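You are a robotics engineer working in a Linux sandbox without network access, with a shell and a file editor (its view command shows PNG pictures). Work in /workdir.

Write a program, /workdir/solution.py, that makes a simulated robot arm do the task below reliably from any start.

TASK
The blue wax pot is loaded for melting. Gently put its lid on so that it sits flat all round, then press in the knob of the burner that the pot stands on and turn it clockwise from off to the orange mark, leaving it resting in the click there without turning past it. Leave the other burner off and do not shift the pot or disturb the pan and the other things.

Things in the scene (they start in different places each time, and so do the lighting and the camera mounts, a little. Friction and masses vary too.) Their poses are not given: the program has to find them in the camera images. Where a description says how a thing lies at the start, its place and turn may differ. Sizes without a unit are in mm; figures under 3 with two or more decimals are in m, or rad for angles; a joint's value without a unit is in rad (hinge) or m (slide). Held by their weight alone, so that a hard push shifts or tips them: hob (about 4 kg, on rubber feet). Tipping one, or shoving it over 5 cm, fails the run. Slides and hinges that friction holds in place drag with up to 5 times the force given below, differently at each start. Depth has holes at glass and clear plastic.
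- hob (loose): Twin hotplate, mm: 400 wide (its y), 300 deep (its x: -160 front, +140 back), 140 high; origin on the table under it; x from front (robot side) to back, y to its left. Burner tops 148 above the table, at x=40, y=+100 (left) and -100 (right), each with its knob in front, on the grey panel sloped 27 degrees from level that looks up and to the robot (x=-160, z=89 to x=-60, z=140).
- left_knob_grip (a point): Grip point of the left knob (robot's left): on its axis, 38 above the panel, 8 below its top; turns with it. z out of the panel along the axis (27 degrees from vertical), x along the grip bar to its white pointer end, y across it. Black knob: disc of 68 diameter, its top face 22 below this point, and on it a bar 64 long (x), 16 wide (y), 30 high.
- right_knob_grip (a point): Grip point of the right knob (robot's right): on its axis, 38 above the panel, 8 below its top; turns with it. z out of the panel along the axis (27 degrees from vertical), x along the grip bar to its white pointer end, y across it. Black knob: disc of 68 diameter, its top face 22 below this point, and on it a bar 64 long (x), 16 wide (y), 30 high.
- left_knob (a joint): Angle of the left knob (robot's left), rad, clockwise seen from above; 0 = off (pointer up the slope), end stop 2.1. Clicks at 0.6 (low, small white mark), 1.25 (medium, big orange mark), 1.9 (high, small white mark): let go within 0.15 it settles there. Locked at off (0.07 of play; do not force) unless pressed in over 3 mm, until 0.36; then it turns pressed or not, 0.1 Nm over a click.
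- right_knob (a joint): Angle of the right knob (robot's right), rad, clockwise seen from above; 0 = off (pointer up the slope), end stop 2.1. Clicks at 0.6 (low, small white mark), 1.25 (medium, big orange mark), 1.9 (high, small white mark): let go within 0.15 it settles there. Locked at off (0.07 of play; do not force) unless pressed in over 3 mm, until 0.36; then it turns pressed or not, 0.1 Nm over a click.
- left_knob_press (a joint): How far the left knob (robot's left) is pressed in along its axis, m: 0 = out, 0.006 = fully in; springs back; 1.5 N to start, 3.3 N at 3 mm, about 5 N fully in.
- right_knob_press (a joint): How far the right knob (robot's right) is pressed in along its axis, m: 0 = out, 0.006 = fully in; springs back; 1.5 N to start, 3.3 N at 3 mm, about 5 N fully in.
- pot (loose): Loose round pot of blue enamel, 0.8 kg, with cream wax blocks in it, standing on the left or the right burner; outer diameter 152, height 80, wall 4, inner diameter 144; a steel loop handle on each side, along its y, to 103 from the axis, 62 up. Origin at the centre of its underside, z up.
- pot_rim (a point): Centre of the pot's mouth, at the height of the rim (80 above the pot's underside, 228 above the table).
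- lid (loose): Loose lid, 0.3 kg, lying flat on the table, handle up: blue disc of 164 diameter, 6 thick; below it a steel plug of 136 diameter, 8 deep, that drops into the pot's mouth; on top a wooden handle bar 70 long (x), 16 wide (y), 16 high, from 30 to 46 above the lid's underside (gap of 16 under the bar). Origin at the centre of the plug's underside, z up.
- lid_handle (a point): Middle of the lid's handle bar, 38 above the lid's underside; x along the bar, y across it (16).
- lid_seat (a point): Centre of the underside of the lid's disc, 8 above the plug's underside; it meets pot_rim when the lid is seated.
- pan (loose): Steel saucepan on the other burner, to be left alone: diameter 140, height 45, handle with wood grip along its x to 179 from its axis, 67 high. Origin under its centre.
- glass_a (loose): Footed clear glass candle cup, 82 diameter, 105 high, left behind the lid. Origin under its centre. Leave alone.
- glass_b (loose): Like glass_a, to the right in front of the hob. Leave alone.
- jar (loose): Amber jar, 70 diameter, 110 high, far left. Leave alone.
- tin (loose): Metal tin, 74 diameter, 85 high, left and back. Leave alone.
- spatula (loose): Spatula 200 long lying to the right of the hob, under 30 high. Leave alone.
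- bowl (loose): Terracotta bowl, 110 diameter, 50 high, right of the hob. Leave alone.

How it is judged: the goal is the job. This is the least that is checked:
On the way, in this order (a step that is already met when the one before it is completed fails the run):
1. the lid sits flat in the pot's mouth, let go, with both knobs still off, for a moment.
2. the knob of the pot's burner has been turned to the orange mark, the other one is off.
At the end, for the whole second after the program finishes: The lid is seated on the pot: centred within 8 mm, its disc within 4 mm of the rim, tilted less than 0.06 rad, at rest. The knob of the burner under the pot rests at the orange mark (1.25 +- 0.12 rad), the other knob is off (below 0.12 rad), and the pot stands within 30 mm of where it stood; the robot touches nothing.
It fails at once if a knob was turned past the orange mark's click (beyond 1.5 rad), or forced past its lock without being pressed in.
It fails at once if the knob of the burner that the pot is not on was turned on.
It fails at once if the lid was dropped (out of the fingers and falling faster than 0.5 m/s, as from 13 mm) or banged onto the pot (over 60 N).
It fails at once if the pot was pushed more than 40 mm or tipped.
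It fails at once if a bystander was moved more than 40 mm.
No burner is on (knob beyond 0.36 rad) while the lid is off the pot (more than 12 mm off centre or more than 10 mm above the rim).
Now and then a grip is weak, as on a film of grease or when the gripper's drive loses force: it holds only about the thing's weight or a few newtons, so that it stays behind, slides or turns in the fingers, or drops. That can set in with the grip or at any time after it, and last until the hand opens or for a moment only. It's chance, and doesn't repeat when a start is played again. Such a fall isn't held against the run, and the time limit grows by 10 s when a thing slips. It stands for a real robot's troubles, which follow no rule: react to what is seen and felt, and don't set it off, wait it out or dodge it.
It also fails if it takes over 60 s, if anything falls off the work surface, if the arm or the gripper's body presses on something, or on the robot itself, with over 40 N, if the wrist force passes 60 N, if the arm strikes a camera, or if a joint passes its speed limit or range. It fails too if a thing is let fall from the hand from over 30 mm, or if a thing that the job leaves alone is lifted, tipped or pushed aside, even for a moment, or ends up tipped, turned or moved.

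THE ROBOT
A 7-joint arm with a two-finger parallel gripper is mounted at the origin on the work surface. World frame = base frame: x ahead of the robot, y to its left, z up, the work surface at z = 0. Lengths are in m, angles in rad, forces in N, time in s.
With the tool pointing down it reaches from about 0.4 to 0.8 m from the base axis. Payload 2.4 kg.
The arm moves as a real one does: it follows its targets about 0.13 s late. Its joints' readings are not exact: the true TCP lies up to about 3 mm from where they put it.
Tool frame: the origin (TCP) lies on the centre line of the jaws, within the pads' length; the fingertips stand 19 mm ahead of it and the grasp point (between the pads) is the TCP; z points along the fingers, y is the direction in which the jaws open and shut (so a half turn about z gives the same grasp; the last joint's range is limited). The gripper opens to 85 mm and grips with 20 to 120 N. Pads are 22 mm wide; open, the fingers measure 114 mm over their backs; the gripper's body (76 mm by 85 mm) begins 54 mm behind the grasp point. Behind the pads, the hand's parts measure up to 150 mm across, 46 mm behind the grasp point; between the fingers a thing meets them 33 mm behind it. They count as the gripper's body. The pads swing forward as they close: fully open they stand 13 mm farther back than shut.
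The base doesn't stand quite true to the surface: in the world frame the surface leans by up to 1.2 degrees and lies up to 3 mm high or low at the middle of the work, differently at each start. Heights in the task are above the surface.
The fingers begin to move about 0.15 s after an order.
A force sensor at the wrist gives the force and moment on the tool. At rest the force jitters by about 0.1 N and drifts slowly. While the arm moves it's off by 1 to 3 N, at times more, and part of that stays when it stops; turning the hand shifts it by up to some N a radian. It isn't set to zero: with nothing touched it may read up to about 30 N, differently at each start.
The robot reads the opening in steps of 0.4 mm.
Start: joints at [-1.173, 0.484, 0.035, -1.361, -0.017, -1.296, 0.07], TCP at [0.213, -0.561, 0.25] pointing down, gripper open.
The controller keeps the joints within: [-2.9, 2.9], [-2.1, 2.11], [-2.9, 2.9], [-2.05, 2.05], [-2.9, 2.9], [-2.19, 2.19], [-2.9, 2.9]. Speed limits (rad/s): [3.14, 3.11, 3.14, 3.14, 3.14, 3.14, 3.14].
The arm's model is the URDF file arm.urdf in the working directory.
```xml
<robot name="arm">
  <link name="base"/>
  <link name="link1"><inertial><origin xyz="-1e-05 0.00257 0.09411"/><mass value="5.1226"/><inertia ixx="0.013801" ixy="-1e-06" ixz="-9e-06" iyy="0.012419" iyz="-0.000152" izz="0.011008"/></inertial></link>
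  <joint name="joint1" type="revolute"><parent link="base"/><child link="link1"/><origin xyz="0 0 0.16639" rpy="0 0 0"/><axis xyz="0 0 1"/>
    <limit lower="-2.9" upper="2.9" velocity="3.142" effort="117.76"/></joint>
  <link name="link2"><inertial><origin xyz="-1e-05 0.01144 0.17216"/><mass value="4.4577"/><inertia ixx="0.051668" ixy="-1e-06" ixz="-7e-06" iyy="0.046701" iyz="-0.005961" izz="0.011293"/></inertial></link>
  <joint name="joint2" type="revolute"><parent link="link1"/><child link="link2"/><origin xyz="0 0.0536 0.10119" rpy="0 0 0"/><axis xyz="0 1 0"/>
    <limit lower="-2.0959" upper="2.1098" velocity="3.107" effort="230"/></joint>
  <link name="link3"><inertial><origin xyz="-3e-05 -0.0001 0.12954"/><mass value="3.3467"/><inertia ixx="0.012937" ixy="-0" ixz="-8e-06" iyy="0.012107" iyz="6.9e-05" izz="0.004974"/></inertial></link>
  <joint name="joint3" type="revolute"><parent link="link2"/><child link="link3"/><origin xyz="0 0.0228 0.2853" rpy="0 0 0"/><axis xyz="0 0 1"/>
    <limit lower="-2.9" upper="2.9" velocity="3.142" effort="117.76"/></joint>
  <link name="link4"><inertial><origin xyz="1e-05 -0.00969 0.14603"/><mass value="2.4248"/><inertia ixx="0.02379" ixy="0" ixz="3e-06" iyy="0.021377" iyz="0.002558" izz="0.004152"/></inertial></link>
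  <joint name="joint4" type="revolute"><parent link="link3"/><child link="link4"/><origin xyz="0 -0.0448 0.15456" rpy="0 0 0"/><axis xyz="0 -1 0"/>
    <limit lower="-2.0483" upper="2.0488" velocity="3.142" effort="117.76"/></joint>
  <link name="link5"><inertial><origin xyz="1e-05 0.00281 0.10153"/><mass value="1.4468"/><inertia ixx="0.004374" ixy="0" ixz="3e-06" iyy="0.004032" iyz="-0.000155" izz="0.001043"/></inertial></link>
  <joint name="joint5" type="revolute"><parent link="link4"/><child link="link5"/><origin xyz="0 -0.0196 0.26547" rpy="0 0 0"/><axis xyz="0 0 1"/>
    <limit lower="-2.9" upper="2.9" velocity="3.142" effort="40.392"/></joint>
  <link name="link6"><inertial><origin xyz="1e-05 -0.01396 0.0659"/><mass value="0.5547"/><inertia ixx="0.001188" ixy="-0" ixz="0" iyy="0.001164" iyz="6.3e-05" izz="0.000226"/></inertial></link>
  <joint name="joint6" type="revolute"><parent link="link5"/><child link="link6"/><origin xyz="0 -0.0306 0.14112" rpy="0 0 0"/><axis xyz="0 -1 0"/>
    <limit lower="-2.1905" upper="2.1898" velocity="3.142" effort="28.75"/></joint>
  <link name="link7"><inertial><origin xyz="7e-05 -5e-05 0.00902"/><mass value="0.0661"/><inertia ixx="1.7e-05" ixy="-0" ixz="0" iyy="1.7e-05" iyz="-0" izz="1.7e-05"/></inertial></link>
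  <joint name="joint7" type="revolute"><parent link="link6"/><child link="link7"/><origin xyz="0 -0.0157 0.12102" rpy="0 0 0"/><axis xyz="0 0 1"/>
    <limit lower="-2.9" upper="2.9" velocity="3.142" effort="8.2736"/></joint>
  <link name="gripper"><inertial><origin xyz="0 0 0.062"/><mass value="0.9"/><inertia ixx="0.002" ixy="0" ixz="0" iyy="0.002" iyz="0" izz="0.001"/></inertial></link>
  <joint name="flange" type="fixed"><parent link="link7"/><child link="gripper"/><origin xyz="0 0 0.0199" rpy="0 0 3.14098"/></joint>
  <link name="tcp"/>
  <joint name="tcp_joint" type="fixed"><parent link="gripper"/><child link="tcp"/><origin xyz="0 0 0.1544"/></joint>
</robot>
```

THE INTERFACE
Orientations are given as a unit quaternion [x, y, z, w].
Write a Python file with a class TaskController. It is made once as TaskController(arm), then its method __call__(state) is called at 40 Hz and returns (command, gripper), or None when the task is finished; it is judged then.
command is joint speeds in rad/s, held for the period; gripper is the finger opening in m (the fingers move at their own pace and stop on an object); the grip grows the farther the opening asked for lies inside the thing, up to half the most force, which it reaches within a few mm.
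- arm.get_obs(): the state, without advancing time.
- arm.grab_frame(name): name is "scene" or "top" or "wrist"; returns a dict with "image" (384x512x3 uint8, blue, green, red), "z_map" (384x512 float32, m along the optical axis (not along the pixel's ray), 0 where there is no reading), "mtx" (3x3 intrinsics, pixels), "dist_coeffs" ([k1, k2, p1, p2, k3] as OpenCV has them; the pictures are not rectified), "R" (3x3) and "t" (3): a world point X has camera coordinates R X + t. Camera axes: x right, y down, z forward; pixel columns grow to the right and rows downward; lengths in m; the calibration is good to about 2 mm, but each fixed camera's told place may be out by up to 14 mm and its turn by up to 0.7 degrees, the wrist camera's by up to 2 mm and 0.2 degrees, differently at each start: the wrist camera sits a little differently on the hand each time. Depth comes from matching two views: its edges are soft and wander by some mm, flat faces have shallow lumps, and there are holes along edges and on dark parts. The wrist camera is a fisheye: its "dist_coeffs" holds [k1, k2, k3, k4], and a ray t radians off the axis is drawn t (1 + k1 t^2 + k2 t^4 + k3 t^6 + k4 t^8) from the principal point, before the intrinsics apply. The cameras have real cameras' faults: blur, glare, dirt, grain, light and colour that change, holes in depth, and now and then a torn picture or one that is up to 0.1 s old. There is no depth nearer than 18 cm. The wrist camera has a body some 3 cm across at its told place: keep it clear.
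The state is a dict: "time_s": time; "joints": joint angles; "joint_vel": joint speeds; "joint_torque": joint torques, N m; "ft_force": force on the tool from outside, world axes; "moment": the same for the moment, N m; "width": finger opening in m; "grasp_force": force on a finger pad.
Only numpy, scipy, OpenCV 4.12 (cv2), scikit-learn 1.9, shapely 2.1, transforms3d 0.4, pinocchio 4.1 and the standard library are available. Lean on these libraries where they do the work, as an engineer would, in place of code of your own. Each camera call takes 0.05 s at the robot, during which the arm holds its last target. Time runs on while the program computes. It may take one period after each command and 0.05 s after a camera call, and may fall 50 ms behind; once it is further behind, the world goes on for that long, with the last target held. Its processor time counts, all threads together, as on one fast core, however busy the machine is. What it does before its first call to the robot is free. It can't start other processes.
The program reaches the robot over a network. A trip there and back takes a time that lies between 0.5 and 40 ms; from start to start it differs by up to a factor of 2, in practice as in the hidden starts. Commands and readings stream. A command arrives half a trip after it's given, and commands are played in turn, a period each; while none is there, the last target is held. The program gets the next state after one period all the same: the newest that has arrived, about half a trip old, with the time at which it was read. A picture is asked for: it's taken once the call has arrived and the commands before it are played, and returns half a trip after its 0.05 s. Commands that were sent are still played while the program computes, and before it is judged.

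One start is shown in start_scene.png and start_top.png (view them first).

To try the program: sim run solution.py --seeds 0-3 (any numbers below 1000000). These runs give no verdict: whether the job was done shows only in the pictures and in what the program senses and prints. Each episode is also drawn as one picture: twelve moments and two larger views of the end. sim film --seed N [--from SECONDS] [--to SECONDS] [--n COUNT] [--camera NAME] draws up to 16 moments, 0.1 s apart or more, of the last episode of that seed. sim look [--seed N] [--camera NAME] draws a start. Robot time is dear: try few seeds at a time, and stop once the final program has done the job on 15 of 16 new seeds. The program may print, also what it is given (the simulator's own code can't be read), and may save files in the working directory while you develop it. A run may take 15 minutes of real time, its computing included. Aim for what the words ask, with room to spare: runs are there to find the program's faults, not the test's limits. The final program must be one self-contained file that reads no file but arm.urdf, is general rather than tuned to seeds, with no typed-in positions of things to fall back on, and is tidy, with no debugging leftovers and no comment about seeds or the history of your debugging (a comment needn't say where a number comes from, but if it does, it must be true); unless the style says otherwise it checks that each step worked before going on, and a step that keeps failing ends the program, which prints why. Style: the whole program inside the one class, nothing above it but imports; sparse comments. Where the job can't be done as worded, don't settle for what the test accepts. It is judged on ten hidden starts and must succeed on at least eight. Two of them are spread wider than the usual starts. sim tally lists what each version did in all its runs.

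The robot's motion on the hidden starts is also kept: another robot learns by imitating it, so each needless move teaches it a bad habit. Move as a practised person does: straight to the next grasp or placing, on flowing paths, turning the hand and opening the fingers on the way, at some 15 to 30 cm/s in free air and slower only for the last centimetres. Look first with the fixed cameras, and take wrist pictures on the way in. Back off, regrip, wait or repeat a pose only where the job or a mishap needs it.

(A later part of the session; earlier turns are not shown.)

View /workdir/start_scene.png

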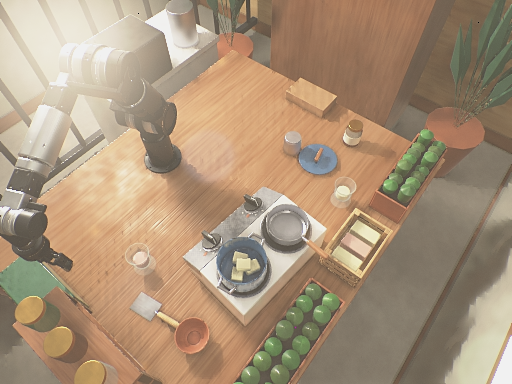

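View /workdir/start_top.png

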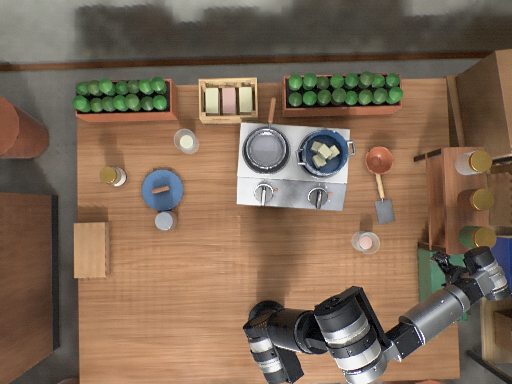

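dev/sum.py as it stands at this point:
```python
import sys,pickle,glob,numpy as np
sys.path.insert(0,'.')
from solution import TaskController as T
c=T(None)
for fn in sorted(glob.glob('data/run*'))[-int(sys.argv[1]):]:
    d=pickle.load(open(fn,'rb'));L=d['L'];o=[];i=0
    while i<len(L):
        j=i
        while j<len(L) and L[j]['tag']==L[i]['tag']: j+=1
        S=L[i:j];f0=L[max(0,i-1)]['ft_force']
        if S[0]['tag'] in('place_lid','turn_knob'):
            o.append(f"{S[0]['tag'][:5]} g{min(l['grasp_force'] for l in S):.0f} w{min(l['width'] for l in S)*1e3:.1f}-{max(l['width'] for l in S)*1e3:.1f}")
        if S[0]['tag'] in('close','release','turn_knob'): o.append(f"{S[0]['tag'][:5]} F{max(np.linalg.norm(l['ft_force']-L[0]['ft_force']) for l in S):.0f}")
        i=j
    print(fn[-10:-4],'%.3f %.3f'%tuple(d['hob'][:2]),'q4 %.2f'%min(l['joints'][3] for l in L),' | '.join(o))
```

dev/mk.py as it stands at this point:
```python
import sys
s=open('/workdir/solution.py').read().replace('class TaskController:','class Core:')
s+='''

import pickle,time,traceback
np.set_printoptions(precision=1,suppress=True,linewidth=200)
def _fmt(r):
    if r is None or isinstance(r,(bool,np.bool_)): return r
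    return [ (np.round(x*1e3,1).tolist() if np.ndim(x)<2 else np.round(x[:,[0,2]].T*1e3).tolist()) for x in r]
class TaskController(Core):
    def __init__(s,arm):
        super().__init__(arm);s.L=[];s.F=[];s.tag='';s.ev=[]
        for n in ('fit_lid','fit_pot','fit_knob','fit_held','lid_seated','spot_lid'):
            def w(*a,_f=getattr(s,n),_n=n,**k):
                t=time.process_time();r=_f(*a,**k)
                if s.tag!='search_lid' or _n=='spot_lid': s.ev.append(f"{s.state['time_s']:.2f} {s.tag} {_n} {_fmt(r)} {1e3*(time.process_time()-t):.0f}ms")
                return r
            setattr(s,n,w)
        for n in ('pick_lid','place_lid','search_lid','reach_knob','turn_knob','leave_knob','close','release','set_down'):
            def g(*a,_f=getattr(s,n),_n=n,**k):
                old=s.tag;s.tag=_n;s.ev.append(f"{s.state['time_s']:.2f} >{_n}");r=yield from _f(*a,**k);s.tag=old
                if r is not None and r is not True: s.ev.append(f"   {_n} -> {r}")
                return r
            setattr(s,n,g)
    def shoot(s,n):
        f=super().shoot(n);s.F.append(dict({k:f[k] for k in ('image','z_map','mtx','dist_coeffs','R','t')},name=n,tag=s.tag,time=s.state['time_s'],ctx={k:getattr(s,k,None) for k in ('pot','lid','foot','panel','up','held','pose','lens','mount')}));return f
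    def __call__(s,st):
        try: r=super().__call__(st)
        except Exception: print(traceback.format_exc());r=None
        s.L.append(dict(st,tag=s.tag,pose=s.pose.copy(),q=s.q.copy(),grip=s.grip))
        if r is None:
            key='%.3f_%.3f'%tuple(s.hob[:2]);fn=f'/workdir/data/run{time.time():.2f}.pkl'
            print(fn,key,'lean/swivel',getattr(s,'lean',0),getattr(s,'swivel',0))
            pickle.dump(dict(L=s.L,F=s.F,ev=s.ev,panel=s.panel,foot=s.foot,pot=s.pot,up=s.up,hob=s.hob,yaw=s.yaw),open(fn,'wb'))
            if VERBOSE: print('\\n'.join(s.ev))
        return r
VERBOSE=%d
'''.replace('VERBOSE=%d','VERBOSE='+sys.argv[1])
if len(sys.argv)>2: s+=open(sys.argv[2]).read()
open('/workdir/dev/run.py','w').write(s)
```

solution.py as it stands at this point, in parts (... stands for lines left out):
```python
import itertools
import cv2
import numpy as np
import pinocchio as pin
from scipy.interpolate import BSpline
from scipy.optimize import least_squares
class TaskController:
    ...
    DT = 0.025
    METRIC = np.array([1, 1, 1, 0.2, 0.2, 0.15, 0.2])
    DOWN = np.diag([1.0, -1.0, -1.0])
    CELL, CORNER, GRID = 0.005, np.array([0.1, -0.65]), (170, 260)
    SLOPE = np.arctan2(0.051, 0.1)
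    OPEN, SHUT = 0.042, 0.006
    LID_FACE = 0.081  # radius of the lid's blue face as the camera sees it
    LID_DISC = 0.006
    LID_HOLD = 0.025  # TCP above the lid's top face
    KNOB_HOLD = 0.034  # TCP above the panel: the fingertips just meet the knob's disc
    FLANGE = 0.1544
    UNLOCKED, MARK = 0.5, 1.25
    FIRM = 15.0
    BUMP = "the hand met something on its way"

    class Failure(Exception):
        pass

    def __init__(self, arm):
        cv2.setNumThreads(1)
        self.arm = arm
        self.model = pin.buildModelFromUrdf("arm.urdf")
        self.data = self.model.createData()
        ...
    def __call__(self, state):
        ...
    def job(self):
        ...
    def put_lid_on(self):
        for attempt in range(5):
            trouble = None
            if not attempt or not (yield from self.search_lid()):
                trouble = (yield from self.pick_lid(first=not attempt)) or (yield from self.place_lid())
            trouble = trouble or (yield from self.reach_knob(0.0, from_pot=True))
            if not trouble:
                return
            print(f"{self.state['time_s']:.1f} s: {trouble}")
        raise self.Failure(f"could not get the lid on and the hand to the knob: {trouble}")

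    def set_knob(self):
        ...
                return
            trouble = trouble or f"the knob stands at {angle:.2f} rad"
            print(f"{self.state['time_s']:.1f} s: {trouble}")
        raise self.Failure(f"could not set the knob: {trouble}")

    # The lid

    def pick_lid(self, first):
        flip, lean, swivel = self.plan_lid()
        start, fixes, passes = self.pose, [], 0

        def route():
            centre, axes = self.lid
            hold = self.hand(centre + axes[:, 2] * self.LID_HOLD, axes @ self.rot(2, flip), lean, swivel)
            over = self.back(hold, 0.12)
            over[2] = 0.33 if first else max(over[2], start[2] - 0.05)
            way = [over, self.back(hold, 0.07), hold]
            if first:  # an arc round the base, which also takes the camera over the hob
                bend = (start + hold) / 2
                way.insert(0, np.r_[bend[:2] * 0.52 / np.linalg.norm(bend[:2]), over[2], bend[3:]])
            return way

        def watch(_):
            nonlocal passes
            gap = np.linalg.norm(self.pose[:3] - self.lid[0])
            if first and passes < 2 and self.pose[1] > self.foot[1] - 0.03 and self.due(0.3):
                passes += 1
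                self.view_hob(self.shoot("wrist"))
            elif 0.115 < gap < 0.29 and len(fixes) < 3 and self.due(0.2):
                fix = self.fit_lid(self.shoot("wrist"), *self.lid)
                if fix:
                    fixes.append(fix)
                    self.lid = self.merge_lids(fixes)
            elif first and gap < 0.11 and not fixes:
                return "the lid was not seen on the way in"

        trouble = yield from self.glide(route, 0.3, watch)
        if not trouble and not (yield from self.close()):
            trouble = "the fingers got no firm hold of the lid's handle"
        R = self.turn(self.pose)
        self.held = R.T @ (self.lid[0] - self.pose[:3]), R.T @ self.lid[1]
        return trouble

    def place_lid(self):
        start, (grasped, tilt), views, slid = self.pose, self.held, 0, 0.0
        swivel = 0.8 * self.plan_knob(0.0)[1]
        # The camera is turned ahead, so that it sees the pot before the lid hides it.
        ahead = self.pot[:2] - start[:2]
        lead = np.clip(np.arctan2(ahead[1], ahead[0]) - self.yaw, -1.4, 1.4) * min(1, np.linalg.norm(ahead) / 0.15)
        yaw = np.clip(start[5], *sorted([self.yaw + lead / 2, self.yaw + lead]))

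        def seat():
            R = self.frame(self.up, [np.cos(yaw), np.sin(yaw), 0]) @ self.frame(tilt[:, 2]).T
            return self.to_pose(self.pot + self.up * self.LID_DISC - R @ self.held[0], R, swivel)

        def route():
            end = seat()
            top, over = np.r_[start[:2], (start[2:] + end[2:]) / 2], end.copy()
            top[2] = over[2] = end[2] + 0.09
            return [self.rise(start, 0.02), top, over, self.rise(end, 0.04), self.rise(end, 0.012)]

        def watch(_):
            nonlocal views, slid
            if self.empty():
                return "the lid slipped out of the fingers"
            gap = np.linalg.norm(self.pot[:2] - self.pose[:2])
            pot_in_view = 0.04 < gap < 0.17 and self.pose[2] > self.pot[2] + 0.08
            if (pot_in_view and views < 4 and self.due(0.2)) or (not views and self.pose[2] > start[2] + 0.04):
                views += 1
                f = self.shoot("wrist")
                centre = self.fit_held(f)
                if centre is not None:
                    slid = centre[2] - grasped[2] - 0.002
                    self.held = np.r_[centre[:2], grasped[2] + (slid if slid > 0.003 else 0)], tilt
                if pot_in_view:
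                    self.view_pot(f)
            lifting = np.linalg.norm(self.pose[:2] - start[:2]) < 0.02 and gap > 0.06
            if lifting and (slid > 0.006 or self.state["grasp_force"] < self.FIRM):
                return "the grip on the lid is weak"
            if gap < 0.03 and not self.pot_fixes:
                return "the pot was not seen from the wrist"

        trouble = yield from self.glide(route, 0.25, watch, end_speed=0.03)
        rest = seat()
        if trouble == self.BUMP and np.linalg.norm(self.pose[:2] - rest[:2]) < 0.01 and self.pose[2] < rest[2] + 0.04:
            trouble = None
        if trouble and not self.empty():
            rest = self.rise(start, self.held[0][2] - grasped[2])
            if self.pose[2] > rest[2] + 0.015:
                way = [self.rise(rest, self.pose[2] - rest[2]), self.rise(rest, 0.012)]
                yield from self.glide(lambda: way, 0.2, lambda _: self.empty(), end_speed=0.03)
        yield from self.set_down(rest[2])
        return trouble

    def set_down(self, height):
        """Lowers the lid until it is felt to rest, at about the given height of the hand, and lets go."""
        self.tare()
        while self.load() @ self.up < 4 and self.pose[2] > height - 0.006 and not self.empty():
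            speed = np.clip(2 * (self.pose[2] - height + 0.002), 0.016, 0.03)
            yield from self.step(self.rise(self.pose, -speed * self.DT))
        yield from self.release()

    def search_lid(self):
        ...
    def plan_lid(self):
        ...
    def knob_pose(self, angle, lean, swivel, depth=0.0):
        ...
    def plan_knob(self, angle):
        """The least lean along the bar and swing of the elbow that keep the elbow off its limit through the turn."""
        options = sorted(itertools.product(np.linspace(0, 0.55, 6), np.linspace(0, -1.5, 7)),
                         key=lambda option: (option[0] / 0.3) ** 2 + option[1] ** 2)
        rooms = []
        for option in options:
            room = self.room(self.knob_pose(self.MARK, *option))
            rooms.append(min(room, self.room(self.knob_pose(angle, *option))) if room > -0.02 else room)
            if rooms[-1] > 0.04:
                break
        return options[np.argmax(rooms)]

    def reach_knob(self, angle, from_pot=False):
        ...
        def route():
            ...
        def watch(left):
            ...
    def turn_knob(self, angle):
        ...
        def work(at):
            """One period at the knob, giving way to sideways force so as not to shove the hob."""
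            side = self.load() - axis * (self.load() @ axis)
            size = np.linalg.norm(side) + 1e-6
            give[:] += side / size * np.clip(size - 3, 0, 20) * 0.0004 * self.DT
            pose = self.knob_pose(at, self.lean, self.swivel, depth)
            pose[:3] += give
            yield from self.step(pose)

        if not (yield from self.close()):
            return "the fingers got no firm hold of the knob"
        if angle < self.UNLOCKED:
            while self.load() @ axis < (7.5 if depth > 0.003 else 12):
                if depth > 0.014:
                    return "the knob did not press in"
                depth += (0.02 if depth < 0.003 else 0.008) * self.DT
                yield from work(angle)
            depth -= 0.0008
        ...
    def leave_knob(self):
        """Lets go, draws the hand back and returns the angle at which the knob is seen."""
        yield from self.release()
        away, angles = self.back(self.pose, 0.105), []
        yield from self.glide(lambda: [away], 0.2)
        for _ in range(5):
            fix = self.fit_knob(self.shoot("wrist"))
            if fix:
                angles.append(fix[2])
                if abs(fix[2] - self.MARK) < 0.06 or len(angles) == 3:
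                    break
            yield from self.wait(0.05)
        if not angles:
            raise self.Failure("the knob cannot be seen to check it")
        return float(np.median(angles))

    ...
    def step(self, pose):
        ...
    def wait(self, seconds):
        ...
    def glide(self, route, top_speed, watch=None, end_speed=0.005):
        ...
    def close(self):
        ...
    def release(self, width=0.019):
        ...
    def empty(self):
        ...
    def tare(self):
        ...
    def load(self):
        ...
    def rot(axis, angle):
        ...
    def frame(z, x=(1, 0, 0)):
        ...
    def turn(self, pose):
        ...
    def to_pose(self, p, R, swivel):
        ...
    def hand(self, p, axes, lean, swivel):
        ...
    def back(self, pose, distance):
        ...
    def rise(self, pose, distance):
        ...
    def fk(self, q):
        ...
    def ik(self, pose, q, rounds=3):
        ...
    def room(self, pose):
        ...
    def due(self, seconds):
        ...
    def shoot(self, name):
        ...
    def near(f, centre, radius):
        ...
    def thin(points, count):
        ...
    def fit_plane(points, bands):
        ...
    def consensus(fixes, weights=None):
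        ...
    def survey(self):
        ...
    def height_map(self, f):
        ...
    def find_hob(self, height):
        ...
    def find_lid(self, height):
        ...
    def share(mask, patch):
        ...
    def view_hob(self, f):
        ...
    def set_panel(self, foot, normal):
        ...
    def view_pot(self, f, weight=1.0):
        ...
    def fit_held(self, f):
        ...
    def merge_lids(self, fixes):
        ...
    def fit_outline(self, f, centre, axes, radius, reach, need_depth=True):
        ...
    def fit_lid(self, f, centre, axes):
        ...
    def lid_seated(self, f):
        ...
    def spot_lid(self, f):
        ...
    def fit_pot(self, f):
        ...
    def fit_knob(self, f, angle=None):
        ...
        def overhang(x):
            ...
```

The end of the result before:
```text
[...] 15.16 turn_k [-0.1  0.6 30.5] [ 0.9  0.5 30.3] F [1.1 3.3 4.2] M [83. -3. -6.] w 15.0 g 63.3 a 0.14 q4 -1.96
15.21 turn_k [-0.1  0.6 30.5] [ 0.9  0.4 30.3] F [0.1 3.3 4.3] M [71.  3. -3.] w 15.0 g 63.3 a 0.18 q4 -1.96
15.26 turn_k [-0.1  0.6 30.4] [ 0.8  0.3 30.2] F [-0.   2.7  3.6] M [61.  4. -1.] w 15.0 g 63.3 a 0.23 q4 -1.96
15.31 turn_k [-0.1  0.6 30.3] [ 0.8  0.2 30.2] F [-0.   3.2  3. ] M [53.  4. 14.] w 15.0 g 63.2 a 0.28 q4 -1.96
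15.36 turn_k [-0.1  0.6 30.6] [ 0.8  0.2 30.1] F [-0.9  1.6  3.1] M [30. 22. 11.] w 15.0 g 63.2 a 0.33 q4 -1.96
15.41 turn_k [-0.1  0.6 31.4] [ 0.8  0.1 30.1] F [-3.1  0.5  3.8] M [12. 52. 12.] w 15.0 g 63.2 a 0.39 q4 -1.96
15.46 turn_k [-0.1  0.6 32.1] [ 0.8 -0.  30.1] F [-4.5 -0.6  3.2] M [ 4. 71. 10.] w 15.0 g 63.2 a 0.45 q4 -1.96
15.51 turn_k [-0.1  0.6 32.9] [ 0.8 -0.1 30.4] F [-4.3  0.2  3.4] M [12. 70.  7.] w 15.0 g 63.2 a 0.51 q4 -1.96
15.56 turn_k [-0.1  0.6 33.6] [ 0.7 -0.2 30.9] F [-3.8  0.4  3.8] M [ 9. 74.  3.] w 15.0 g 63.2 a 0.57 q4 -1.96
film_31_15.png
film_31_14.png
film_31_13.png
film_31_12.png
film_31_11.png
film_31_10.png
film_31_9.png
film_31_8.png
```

```bash
cd /workdir; python - <<'E'
s=open('solution.py').read()
def rep(a,b):
    global s
    assert s.count(a)==1,(s.count(a),a)
    s=s.replace(a,b)
rep('''        for attempt in range(5):
            trouble = None
            if not attempt or not (yield from self.search_lid()):
                trouble = (yield from self.pick_lid(first=not attempt)) or (yield from self.place_lid())
            trouble = trouble or''','''        trouble = None
        for attempt in range(5):
            if trouble == self.WEAK:
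                trouble = (yield from self.grasp_lid()) or (yield from self.place_lid())
            elif attempt and (yield from self.search_lid()):
                trouble = None
            else:
                trouble = (yield from self.reach_lid(not attempt)) or (yield from self.grasp_lid()) or (yield from self.place_lid())
            trouble = trouble or''')
rep("def pick_lid(","def reach_lid(")
rep('''        trouble = yield from self.glide(route, 0.3, watch)
        if not trouble and not (yield from self.close()):
            trouble = "the fingers got no firm hold of the lid's handle"
        R = self.turn(self.pose)
        self.held = R.T @ (self.lid[0] - self.pose[:3]), R.T @ self.lid[1]
        return trouble
''','''        return (yield from self.glide(route, 0.3, watch))

    def grasp_lid(self):
        if not (yield from self.close()):
            return "the fingers got no firm hold of the lid's handle"
        R = self.turn(self.pose)
        self.held = R.T @ (self.lid[0] - self.pose[:3]), R.T @ self.lid[1]
''')
rep('''            if self.empty():
                return "the lid slipped out of the fingers"''','''            if self.empty():
                return self.LOST''')
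rep('''                return "the grip on the lid is weak"''','''                return self.WEAK''')
rep('''        yield from self.set_down(rest[2])
        return trouble
''','''        yield from self.set_down(rest[2])
        if trouble and self.empty():
            trouble = self.LOST
        yield from self.release()
        if trouble == self.WEAK:
            yield from self.glide(lambda: [start], 0.1)
        return trouble
''')
rep('''height of the hand, and lets go."""''','''height of the hand."""''')
rep('''            yield from self.step(self.rise(self.pose, -speed * self.DT))
        yield from self.release()
''','''            yield from self.step(self.rise(self.pose, -speed * self.DT))
''')
rep("self.pose[2] > height - 0.006 and not","self.pose[2] > height - 0.005 and not")
rep('''    BUMP = "the hand met something on its way"
''','''    BUMP = "the hand met something on its way"
    WEAK = "the grip on the lid is weak"
    LOST = "the lid slipped out of the fingers"
''')
rep("depth += (0.02 if depth < 0.003 else 0.008) * self.DT","depth += np.clip(4 * (0.007 - depth), 0.005, 0.02) * self.DT")
rep("depth -= 0.0008","depth -= 0.0005")
rep('''            room = self.room(self.knob_pose(self.MARK, *option))
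            rooms.append(min(room, self.room(self.knob_pose(angle, *option))) if room > -0.02 else room)
            if rooms[-1] > 0.04:
                break
''','''            begin, end = self.knob_pose(angle, *option), self.knob_pose(self.MARK, *option)
            room = self.room(end)
            if room > -0.02:
                room = min(room, self.room(begin), self.room(self.back(end, self.RETREAT)) + 0.03)
            rooms.append(room)
            if room > 0.04:
                break
''')
rep("self.back(self.pose, 0.105)","self.back(self.pose, self.RETREAT)")
rep("    FLANGE = 0.1544\n","    RETREAT = 0.105  # far enough from the knob for the wrist camera to give depth\n    FLANGE = 0.1544\n")
open('solution.py','w').write(s)
m=open('dev/mk.py').read().replace("'pick_lid'","'reach_lid'");open('dev/mk.py','w').write(m)
def inj(name,cond,dur,grip):
    open(f'dev/inj{name}.py','w').write(f'''
_B=TaskController
class TaskController(_B):
    t0=None
    def __call__(s,st):
        r=super().__call__(st)
        if r is None: return r
        gap=np.linalg.norm(s.pot[:2]-s.pose[:2])
        if s.t0 is None and ({cond}): s.t0=st['time_s'];print('inject',s.t0,s.pose[:3]*1e3)
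        if s.t0 is not None and st['time_s']<s.t0+{dur} and s.grip<.01: return r[0],{grip}
        return r
''')
inj('A',"s.tag=='place_lid' and s.pose[2]>.30",.35,.02)
inj('B',"s.tag=='place_lid' and gap<.21 and s.pose[2]>.3",.35,.02)
inj('C',"s.tag=='place_lid' and gap<.06",.35,.02)
inj('D',"s.tag=='turn_knob'",3,.0165)
open('dev/injE.py','w').write('''
_B=TaskController
class TaskController(_B):
    n=0
    def fit_held(s,f):
        r=Core.fit_held(s,f)
        if s.state['time_s']<10.5 and r is not None: r=r+[0,.008,0]
        return r
''')
E
for p in A:16 B:0 C:17 D:18 E:19; do python dev/mk.py 0 dev/inj${p%:*}.py; echo == $p; sim run dev/run.py --seeds ${p#*:} | grep -v 'printed' | cut -c1-170; done; python dev/sum.py 5
```

```text
== A:16
seed 16: ran (25.69 s, 0.28 s of it while the program computed)
  peaks (forces smoothed over 0.04 s; joint_speed as a share of its limit): {'wrist_N': 15.34, 'joint_speed': 0.6}
    inject 7.1583 [486.7 311.3 300.6]
    8.0 s: the lid slipped out of the fingers
    Done: the lid is seated and the knob rests at the orange mark.
    /workdir/data/run1799216362.20.pkl 0.583_-0.068 lean/swivel 0.11000000000000001 -0.5
seed 16 drawn, picture: /workdir/pics/film_32_16.png
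1 run
== B:0
seed 0: ran (23.42 s, 0.21 s of it while the program computed)
  peaks (forces smoothed over 0.04 s; joint_speed as a share of its limit): {'wrist_N': 14.71, 'joint_speed': 0.64}
    inject 8.0167 [570.2  63.4 350.6]
    8.9 s: the lid slipped out of the fingers
    Done: the lid is seated and the knob rests at the orange mark.
    /workdir/data/run1799216429.65.pkl 0.603_-0.027 lean/swivel 0.22000000000000003 -0.75
seed 0 drawn, picture: /workdir/pics/film_33_0.png
1 run
== C:17
seed 17: ran (23.17 s, 0.22 s of it while the program computed)
  peaks (forces smoothed over 0.04 s; joint_speed as a share of its limit): {'wrist_N': 15.08, 'joint_speed': 0.29}
    inject 9.0333 [ 560.8 -136.5  342.2]
    9.9 s: the lid slipped out of the fingers
    Done: the lid is seated and the knob rests at the orange mark.
    /workdir/data/run1799216496.35.pkl 0.542_-0.068 lean/swivel 0.22000000000000003 -0.5
seed 17 drawn, picture: /workdir/pics/film_34_17.png
1 run
== D:18
seed 18: ran (19.66 s, 0.33 s of it while the program computed)
  peaks (forces smoothed over 0.04 s; joint_speed as a share of its limit): {'wrist_N': 11.65, 'joint_speed': 0.24}
    inject 14.675 [ 404.9 -162.1  148. ]
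    Done: the lid is seated and the knob rests at the orange mark.
    /workdir/data/run1799216567.80.pkl 0.542_-0.237 lean/swivel 0.22000000000000003 -0.75
seed 18 drawn, picture: /workdir/pics/film_35_18.png
1 run
== E:19
seed 19: ran (24.4 s, 0.23 s of it while the program computed)
  peaks (forces smoothed over 0.04 s; joint_speed as a share of its limit): {'wrist_N': 18.95, 'joint_speed': 0.4}
    11.1 s: the lid does not sit flat on the pot
    Done: the lid is seated and the knob rests at the orange mark.
    /workdir/data/run1799216638.61.pkl 0.603_-0.108 lean/swivel 0.22000000000000003 -0.75
seed 19 drawn, picture: /workdir/pics/film_36_19.png
1 run
362.20 0.583 -0.068 q4 -1.98 close F20 | place g0 w11.5-20.0 | relea F3 | close F24 | place g59 w15.0-15.0 | relea F13 | close F4 | turn_ g63 w15.0-15.0 | turn_ F16 | relea F4
429.65 0.603 -0.027 q4 -1.96 close F20 | place g0 w14.2-20.0 | relea F2 | close F4 | place g61 w14.6-14.6 | relea F16 | close F3 | turn_ g63 w15.0-15.0 | turn_ F15 | relea F2
496.35 0.542 -0.068 q4 -1.98 close F10 | place g0 w12.7-20.0 | relea F1 | close F6 | place g60 w15.0-15.0 | relea F16 | close F3 | turn_ g63 w15.0-15.0 | turn_ F15 | relea F6
567.80 0.542 -0.237 q4 -1.98 close F20 | place g60 w15.0-15.0 | relea F13 | close F1 | turn_ g1 w15.0-16.6 | turn_ F12 | relea F7
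638.61 0.603 -0.108 q4 -2.00 close F16 | place g60 w15.0-15.0 | relea F7 | close F5 | place g60 w15.0-15.0 | relea F14 | close F9 | turn_ g63 w15.0-15.0 | turn_ F20 | relea F6
```

```bash
cd /workdir; python - <<'E'
import pickle,glob
for k in ('362.20','429.65','496.35','638.61'):
    d=pickle.load(open(glob.glob(f'data/run*{k}*')[0],'rb'));print(k);print('\n'.join(e for e in d['ev'] if 'knob' not in e and '>' not in e))
E
sim film --seed 0 --from 8 --to 16 --n 12
```

View /workdir/pics/film_33_0.png

```text
362.20
2.02 reach_lid fit_pot [[623.2, -157.5, 231.8], 916.7] 13ms
2.39 reach_lid fit_pot [[622.8, -157.4, 231.8], 1000.0] 8ms
3.81 reach_lid fit_lid [[474.8, 351.9, 15.9], [[117.0, 993.0, 4.0], [2.0, -5.0, 1000.0]]] 12ms
4.08 reach_lid fit_lid [[474.7, 352.3, 15.7], [[160.0, 987.0, -9.0], [7.0, 8.0, 1000.0]]] 8ms
4.34 reach_lid fit_lid [[474.5, 352.6, 15.7], [[131.0, 991.0, -4.0], [4.0, 4.0, 1000.0]]] 8ms
6.20 place_lid fit_held [1.2, -0.2, 27.5] 8ms
8.86 search_lid spot_lid [[524.4, 244.0, 16.2], [[102.0, -995.0, 9.0], [5.0, 10.0, 1000.0]]] 28ms
10.47 reach_lid fit_lid [[523.0, 241.6, 16.5], [[119.0, -993.0, 13.0], [-4.0, 13.0, 1000.0]]] 12ms
10.74 reach_lid fit_lid [[523.5, 241.3, 16.3], [[123.0, -992.0, 11.0], [-1.0, 11.0, 1000.0]]] 12ms
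11.01 reach_lid fit_lid [[523.9, 241.0, 16.4], [[122.0, -993.0, 10.0], [-4.0, 10.0, 1000.0]]] 8ms
12.94 place_lid fit_held [-0.1, -0.8, 26.9] 12ms
15.10 place_lid fit_held [-0.0, -0.9, 26.7] 8ms
15.10 place_lid fit_pot [[619.9, -158.2, 233.7], 375.0] 8ms
15.37 place_lid fit_held [-0.1, -0.8, 26.9] 4ms
15.37 place_lid fit_pot [[620.5, -157.8, 233.9], 416.7] 8ms
15.63 place_lid fit_held [-0.1, -0.8, 26.5] 12ms
15.63 place_lid fit_pot [[620.7, -157.4, 233.9], 500.0] 8ms
429.65
2.21 reach_lid fit_pot [[617.9, -137.3, 229.8], 958.3] 20ms
2.58 reach_lid fit_pot [[616.7, -137.4, 229.4], 1000.0] 12ms
3.73 reach_lid fit_lid [[511.7, 311.4, 21.6], [[-998.0, 58.0, 4.0], [3.0, -14.0, 1000.0]]] 16ms
4.00 reach_lid fit_lid [[511.3, 311.3, 21.5], [[-998.0, 56.0, 5.0], [4.0, -16.0, 1000.0]]] 8ms
4.27 reach_lid fit_lid [[511.6, 311.4, 21.3], [[-998.0, 70.0, 3.0], [2.0, -15.0, 1000.0]]] 12ms
6.12 place_lid fit_held [0.1, 0.7, 27.2] 12ms
8.19 place_lid fit_held [0.2, 0.7, 27.5] 12ms
8.19 place_lid fit_pot [[616.1, -136.7, 230.8], 500.0] 12ms
8.46 place_lid fit_held None 16ms
8.46 place_lid fit_pot [[617.4, -139.5, 230.9], 666.7] 12ms
9.69 search_lid spot_lid [[528.3, -24.7, 161.3], [[117.0, -978.0, 175.0], [-449.0, 105.0, 887.0]]] 44ms
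9.96 reach_lid fit_lid [[527.9, -24.1, 161.1], [[111.0, -979.0, 172.0], [-448.0, 105.0, 888.0]]] 12ms
10.22 reach_lid fit_lid [[528.1, -24.9, 161.0], [[129.0, -975.0, 180.0], [-448.0, 104.0, 888.0]]] 16ms
10.51 reach_lid fit_lid [[527.2, -23.7, 159.7], [[133.0, -974.0, 182.0], [-449.0, 104.0, 888.0]]] 12ms
12.57 place_lid fit_held [-1.0, 1.0, 28.7] 12ms
13.02 place_lid fit_held [-0.7, 0.7, 28.2] 16ms
13.02 place_lid fit_pot [[623.7, -145.9, 228.5], 833.3] 12ms
13.30 place_lid fit_held [-0.3, 0.9, 27.9] 8ms
13.30 place_lid fit_pot [[623.7, -145.5, 227.5], 791.7] 8ms
13.57 place_lid fit_held [-0.7, 0.9, 27.7] 12ms
13.57 place_lid fit_pot [[623.4, -145.4, 229.4], 625.0] 12ms
496.35
2.03 reach_lid fit_pot [[587.4, -190.4, 227.4], 875.0] 11ms
2.40 reach_lid fit_pot [[586.4, -189.7, 227.6], 1000.0] 8ms
3.74 reach_lid fit_lid [[367.2, 291.5, 20.3], [[-895.0, -446.0, -13.0], [-10.0, -10.0, 1000.0]]] 8ms
4.03 reach_lid fit_lid [[366.8, 291.8, 20.4], [[-889.0, -458.0, -11.0], [-4.0, -16.0, 1000.0]]] 8ms
4.29 reach_lid fit_lid [[366.6, 292.0, 20.6], [[-887.0, -462.0, -14.0], [-6.0, -18.0, 1000.0]]] 8ms
6.16 place_lid fit_held [0.1, -0.4, 26.6] 4ms
8.50 place_lid fit_held [0.2, -0.6, 26.6] 12ms
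8.50 place_lid fit_pot [[585.4, -189.9, 228.5], 541.7] 8ms
8.77 place_lid fit_held [0.1, -0.5, 26.4] 12ms
8.77 place_lid fit_pot [[585.8, -189.5, 228.3], 666.7] 8ms
9.03 place_lid fit_held [0.3, -0.6, 27.0] 16ms
9.03 place_lid fit_pot [[586.2, -189.3, 228.1], 666.7] 12ms
10.95 search_lid spot_lid [[577.9, -165.0, 241.4], [[812.0, -565.0, -148.0], [59.0, -173.0, 983.0]]] 27ms
11.23 reach_lid fit_lid [[578.0, -165.2, 241.4], [[820.0, -553.0, -147.0], [60.0, -172.0, 983.0]]] 12ms
11.50 reach_lid fit_lid [[578.7, -164.6, 241.5], [[815.0, -560.0, -148.0], [60.0, -172.0, 983.0]]] 32ms
13.17 place_lid fit_held [-0.1, -0.4, 27.5] 12ms
638.61
2.65 reach_lid fit_pot [[646.5, -25.4, 230.1], 1000.0] 24ms
3.02 reach_lid fit_pot [[645.6, -24.7, 229.9], 1000.0] 16ms
3.96 reach_lid fit_lid [[555.7, 358.4, 18.6], [[-976.0, 219.0, -9.0], [-12.0, -9.0, 1000.0]]] 8ms
4.22 reach_lid fit_lid [[555.2, 358.6, 18.8], [[-979.0, 202.0, -13.0], [-15.0, -8.0, 1000.0]]] 12ms
4.49 reach_lid fit_lid [[554.8, 358.8, 18.8], [[-974.0, 227.0, -13.0], [-16.0, -9.0, 1000.0]]] 13ms
6.36 place_lid fit_held [-0.3, 7.1, 26.7] 12ms
8.20 place_lid fit_held [-0.4, 6.9, 26.9] 12ms
8.20 place_lid fit_pot [[644.7, -24.3, 229.9], 500.0] 8ms
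8.47 place_lid fit_held [-0.3, 6.9, 26.7] 8ms
8.47 place_lid fit_pot [[645.1, -24.5, 230.1], 583.3] 8ms
8.73 place_lid fit_held [-0.2, 6.9, 26.8] 16ms
8.73 place_lid fit_pot [[645.5, -23.9, 230.4], 666.7] 12ms
12.03 search_lid spot_lid [[649.0, -19.8, 240.6], [[729.0, -685.0, -3.0], [-46.0, -54.0, 997.0]]] 28ms
12.30 reach_lid fit_lid [[649.0, -20.1, 240.6], [[723.0, -690.0, -4.0], [-46.0, -54.0, 997.0]]] 8ms
12.57 reach_lid fit_lid [[649.8, -19.7, 240.7], [[731.0, -683.0, -2.0], [-46.0, -52.0, 998.0]]] 24ms
12.83 reach_lid fit_lid [[650.1, -19.0, 240.8], [[723.0, -691.0, -3.0], [-45.0, -52.0, 998.0]]] 8ms
14.53 place_lid fit_held [0.1, -1.1, 26.8] 4ms
picture: /workdir/pics/part_0_0.png
```

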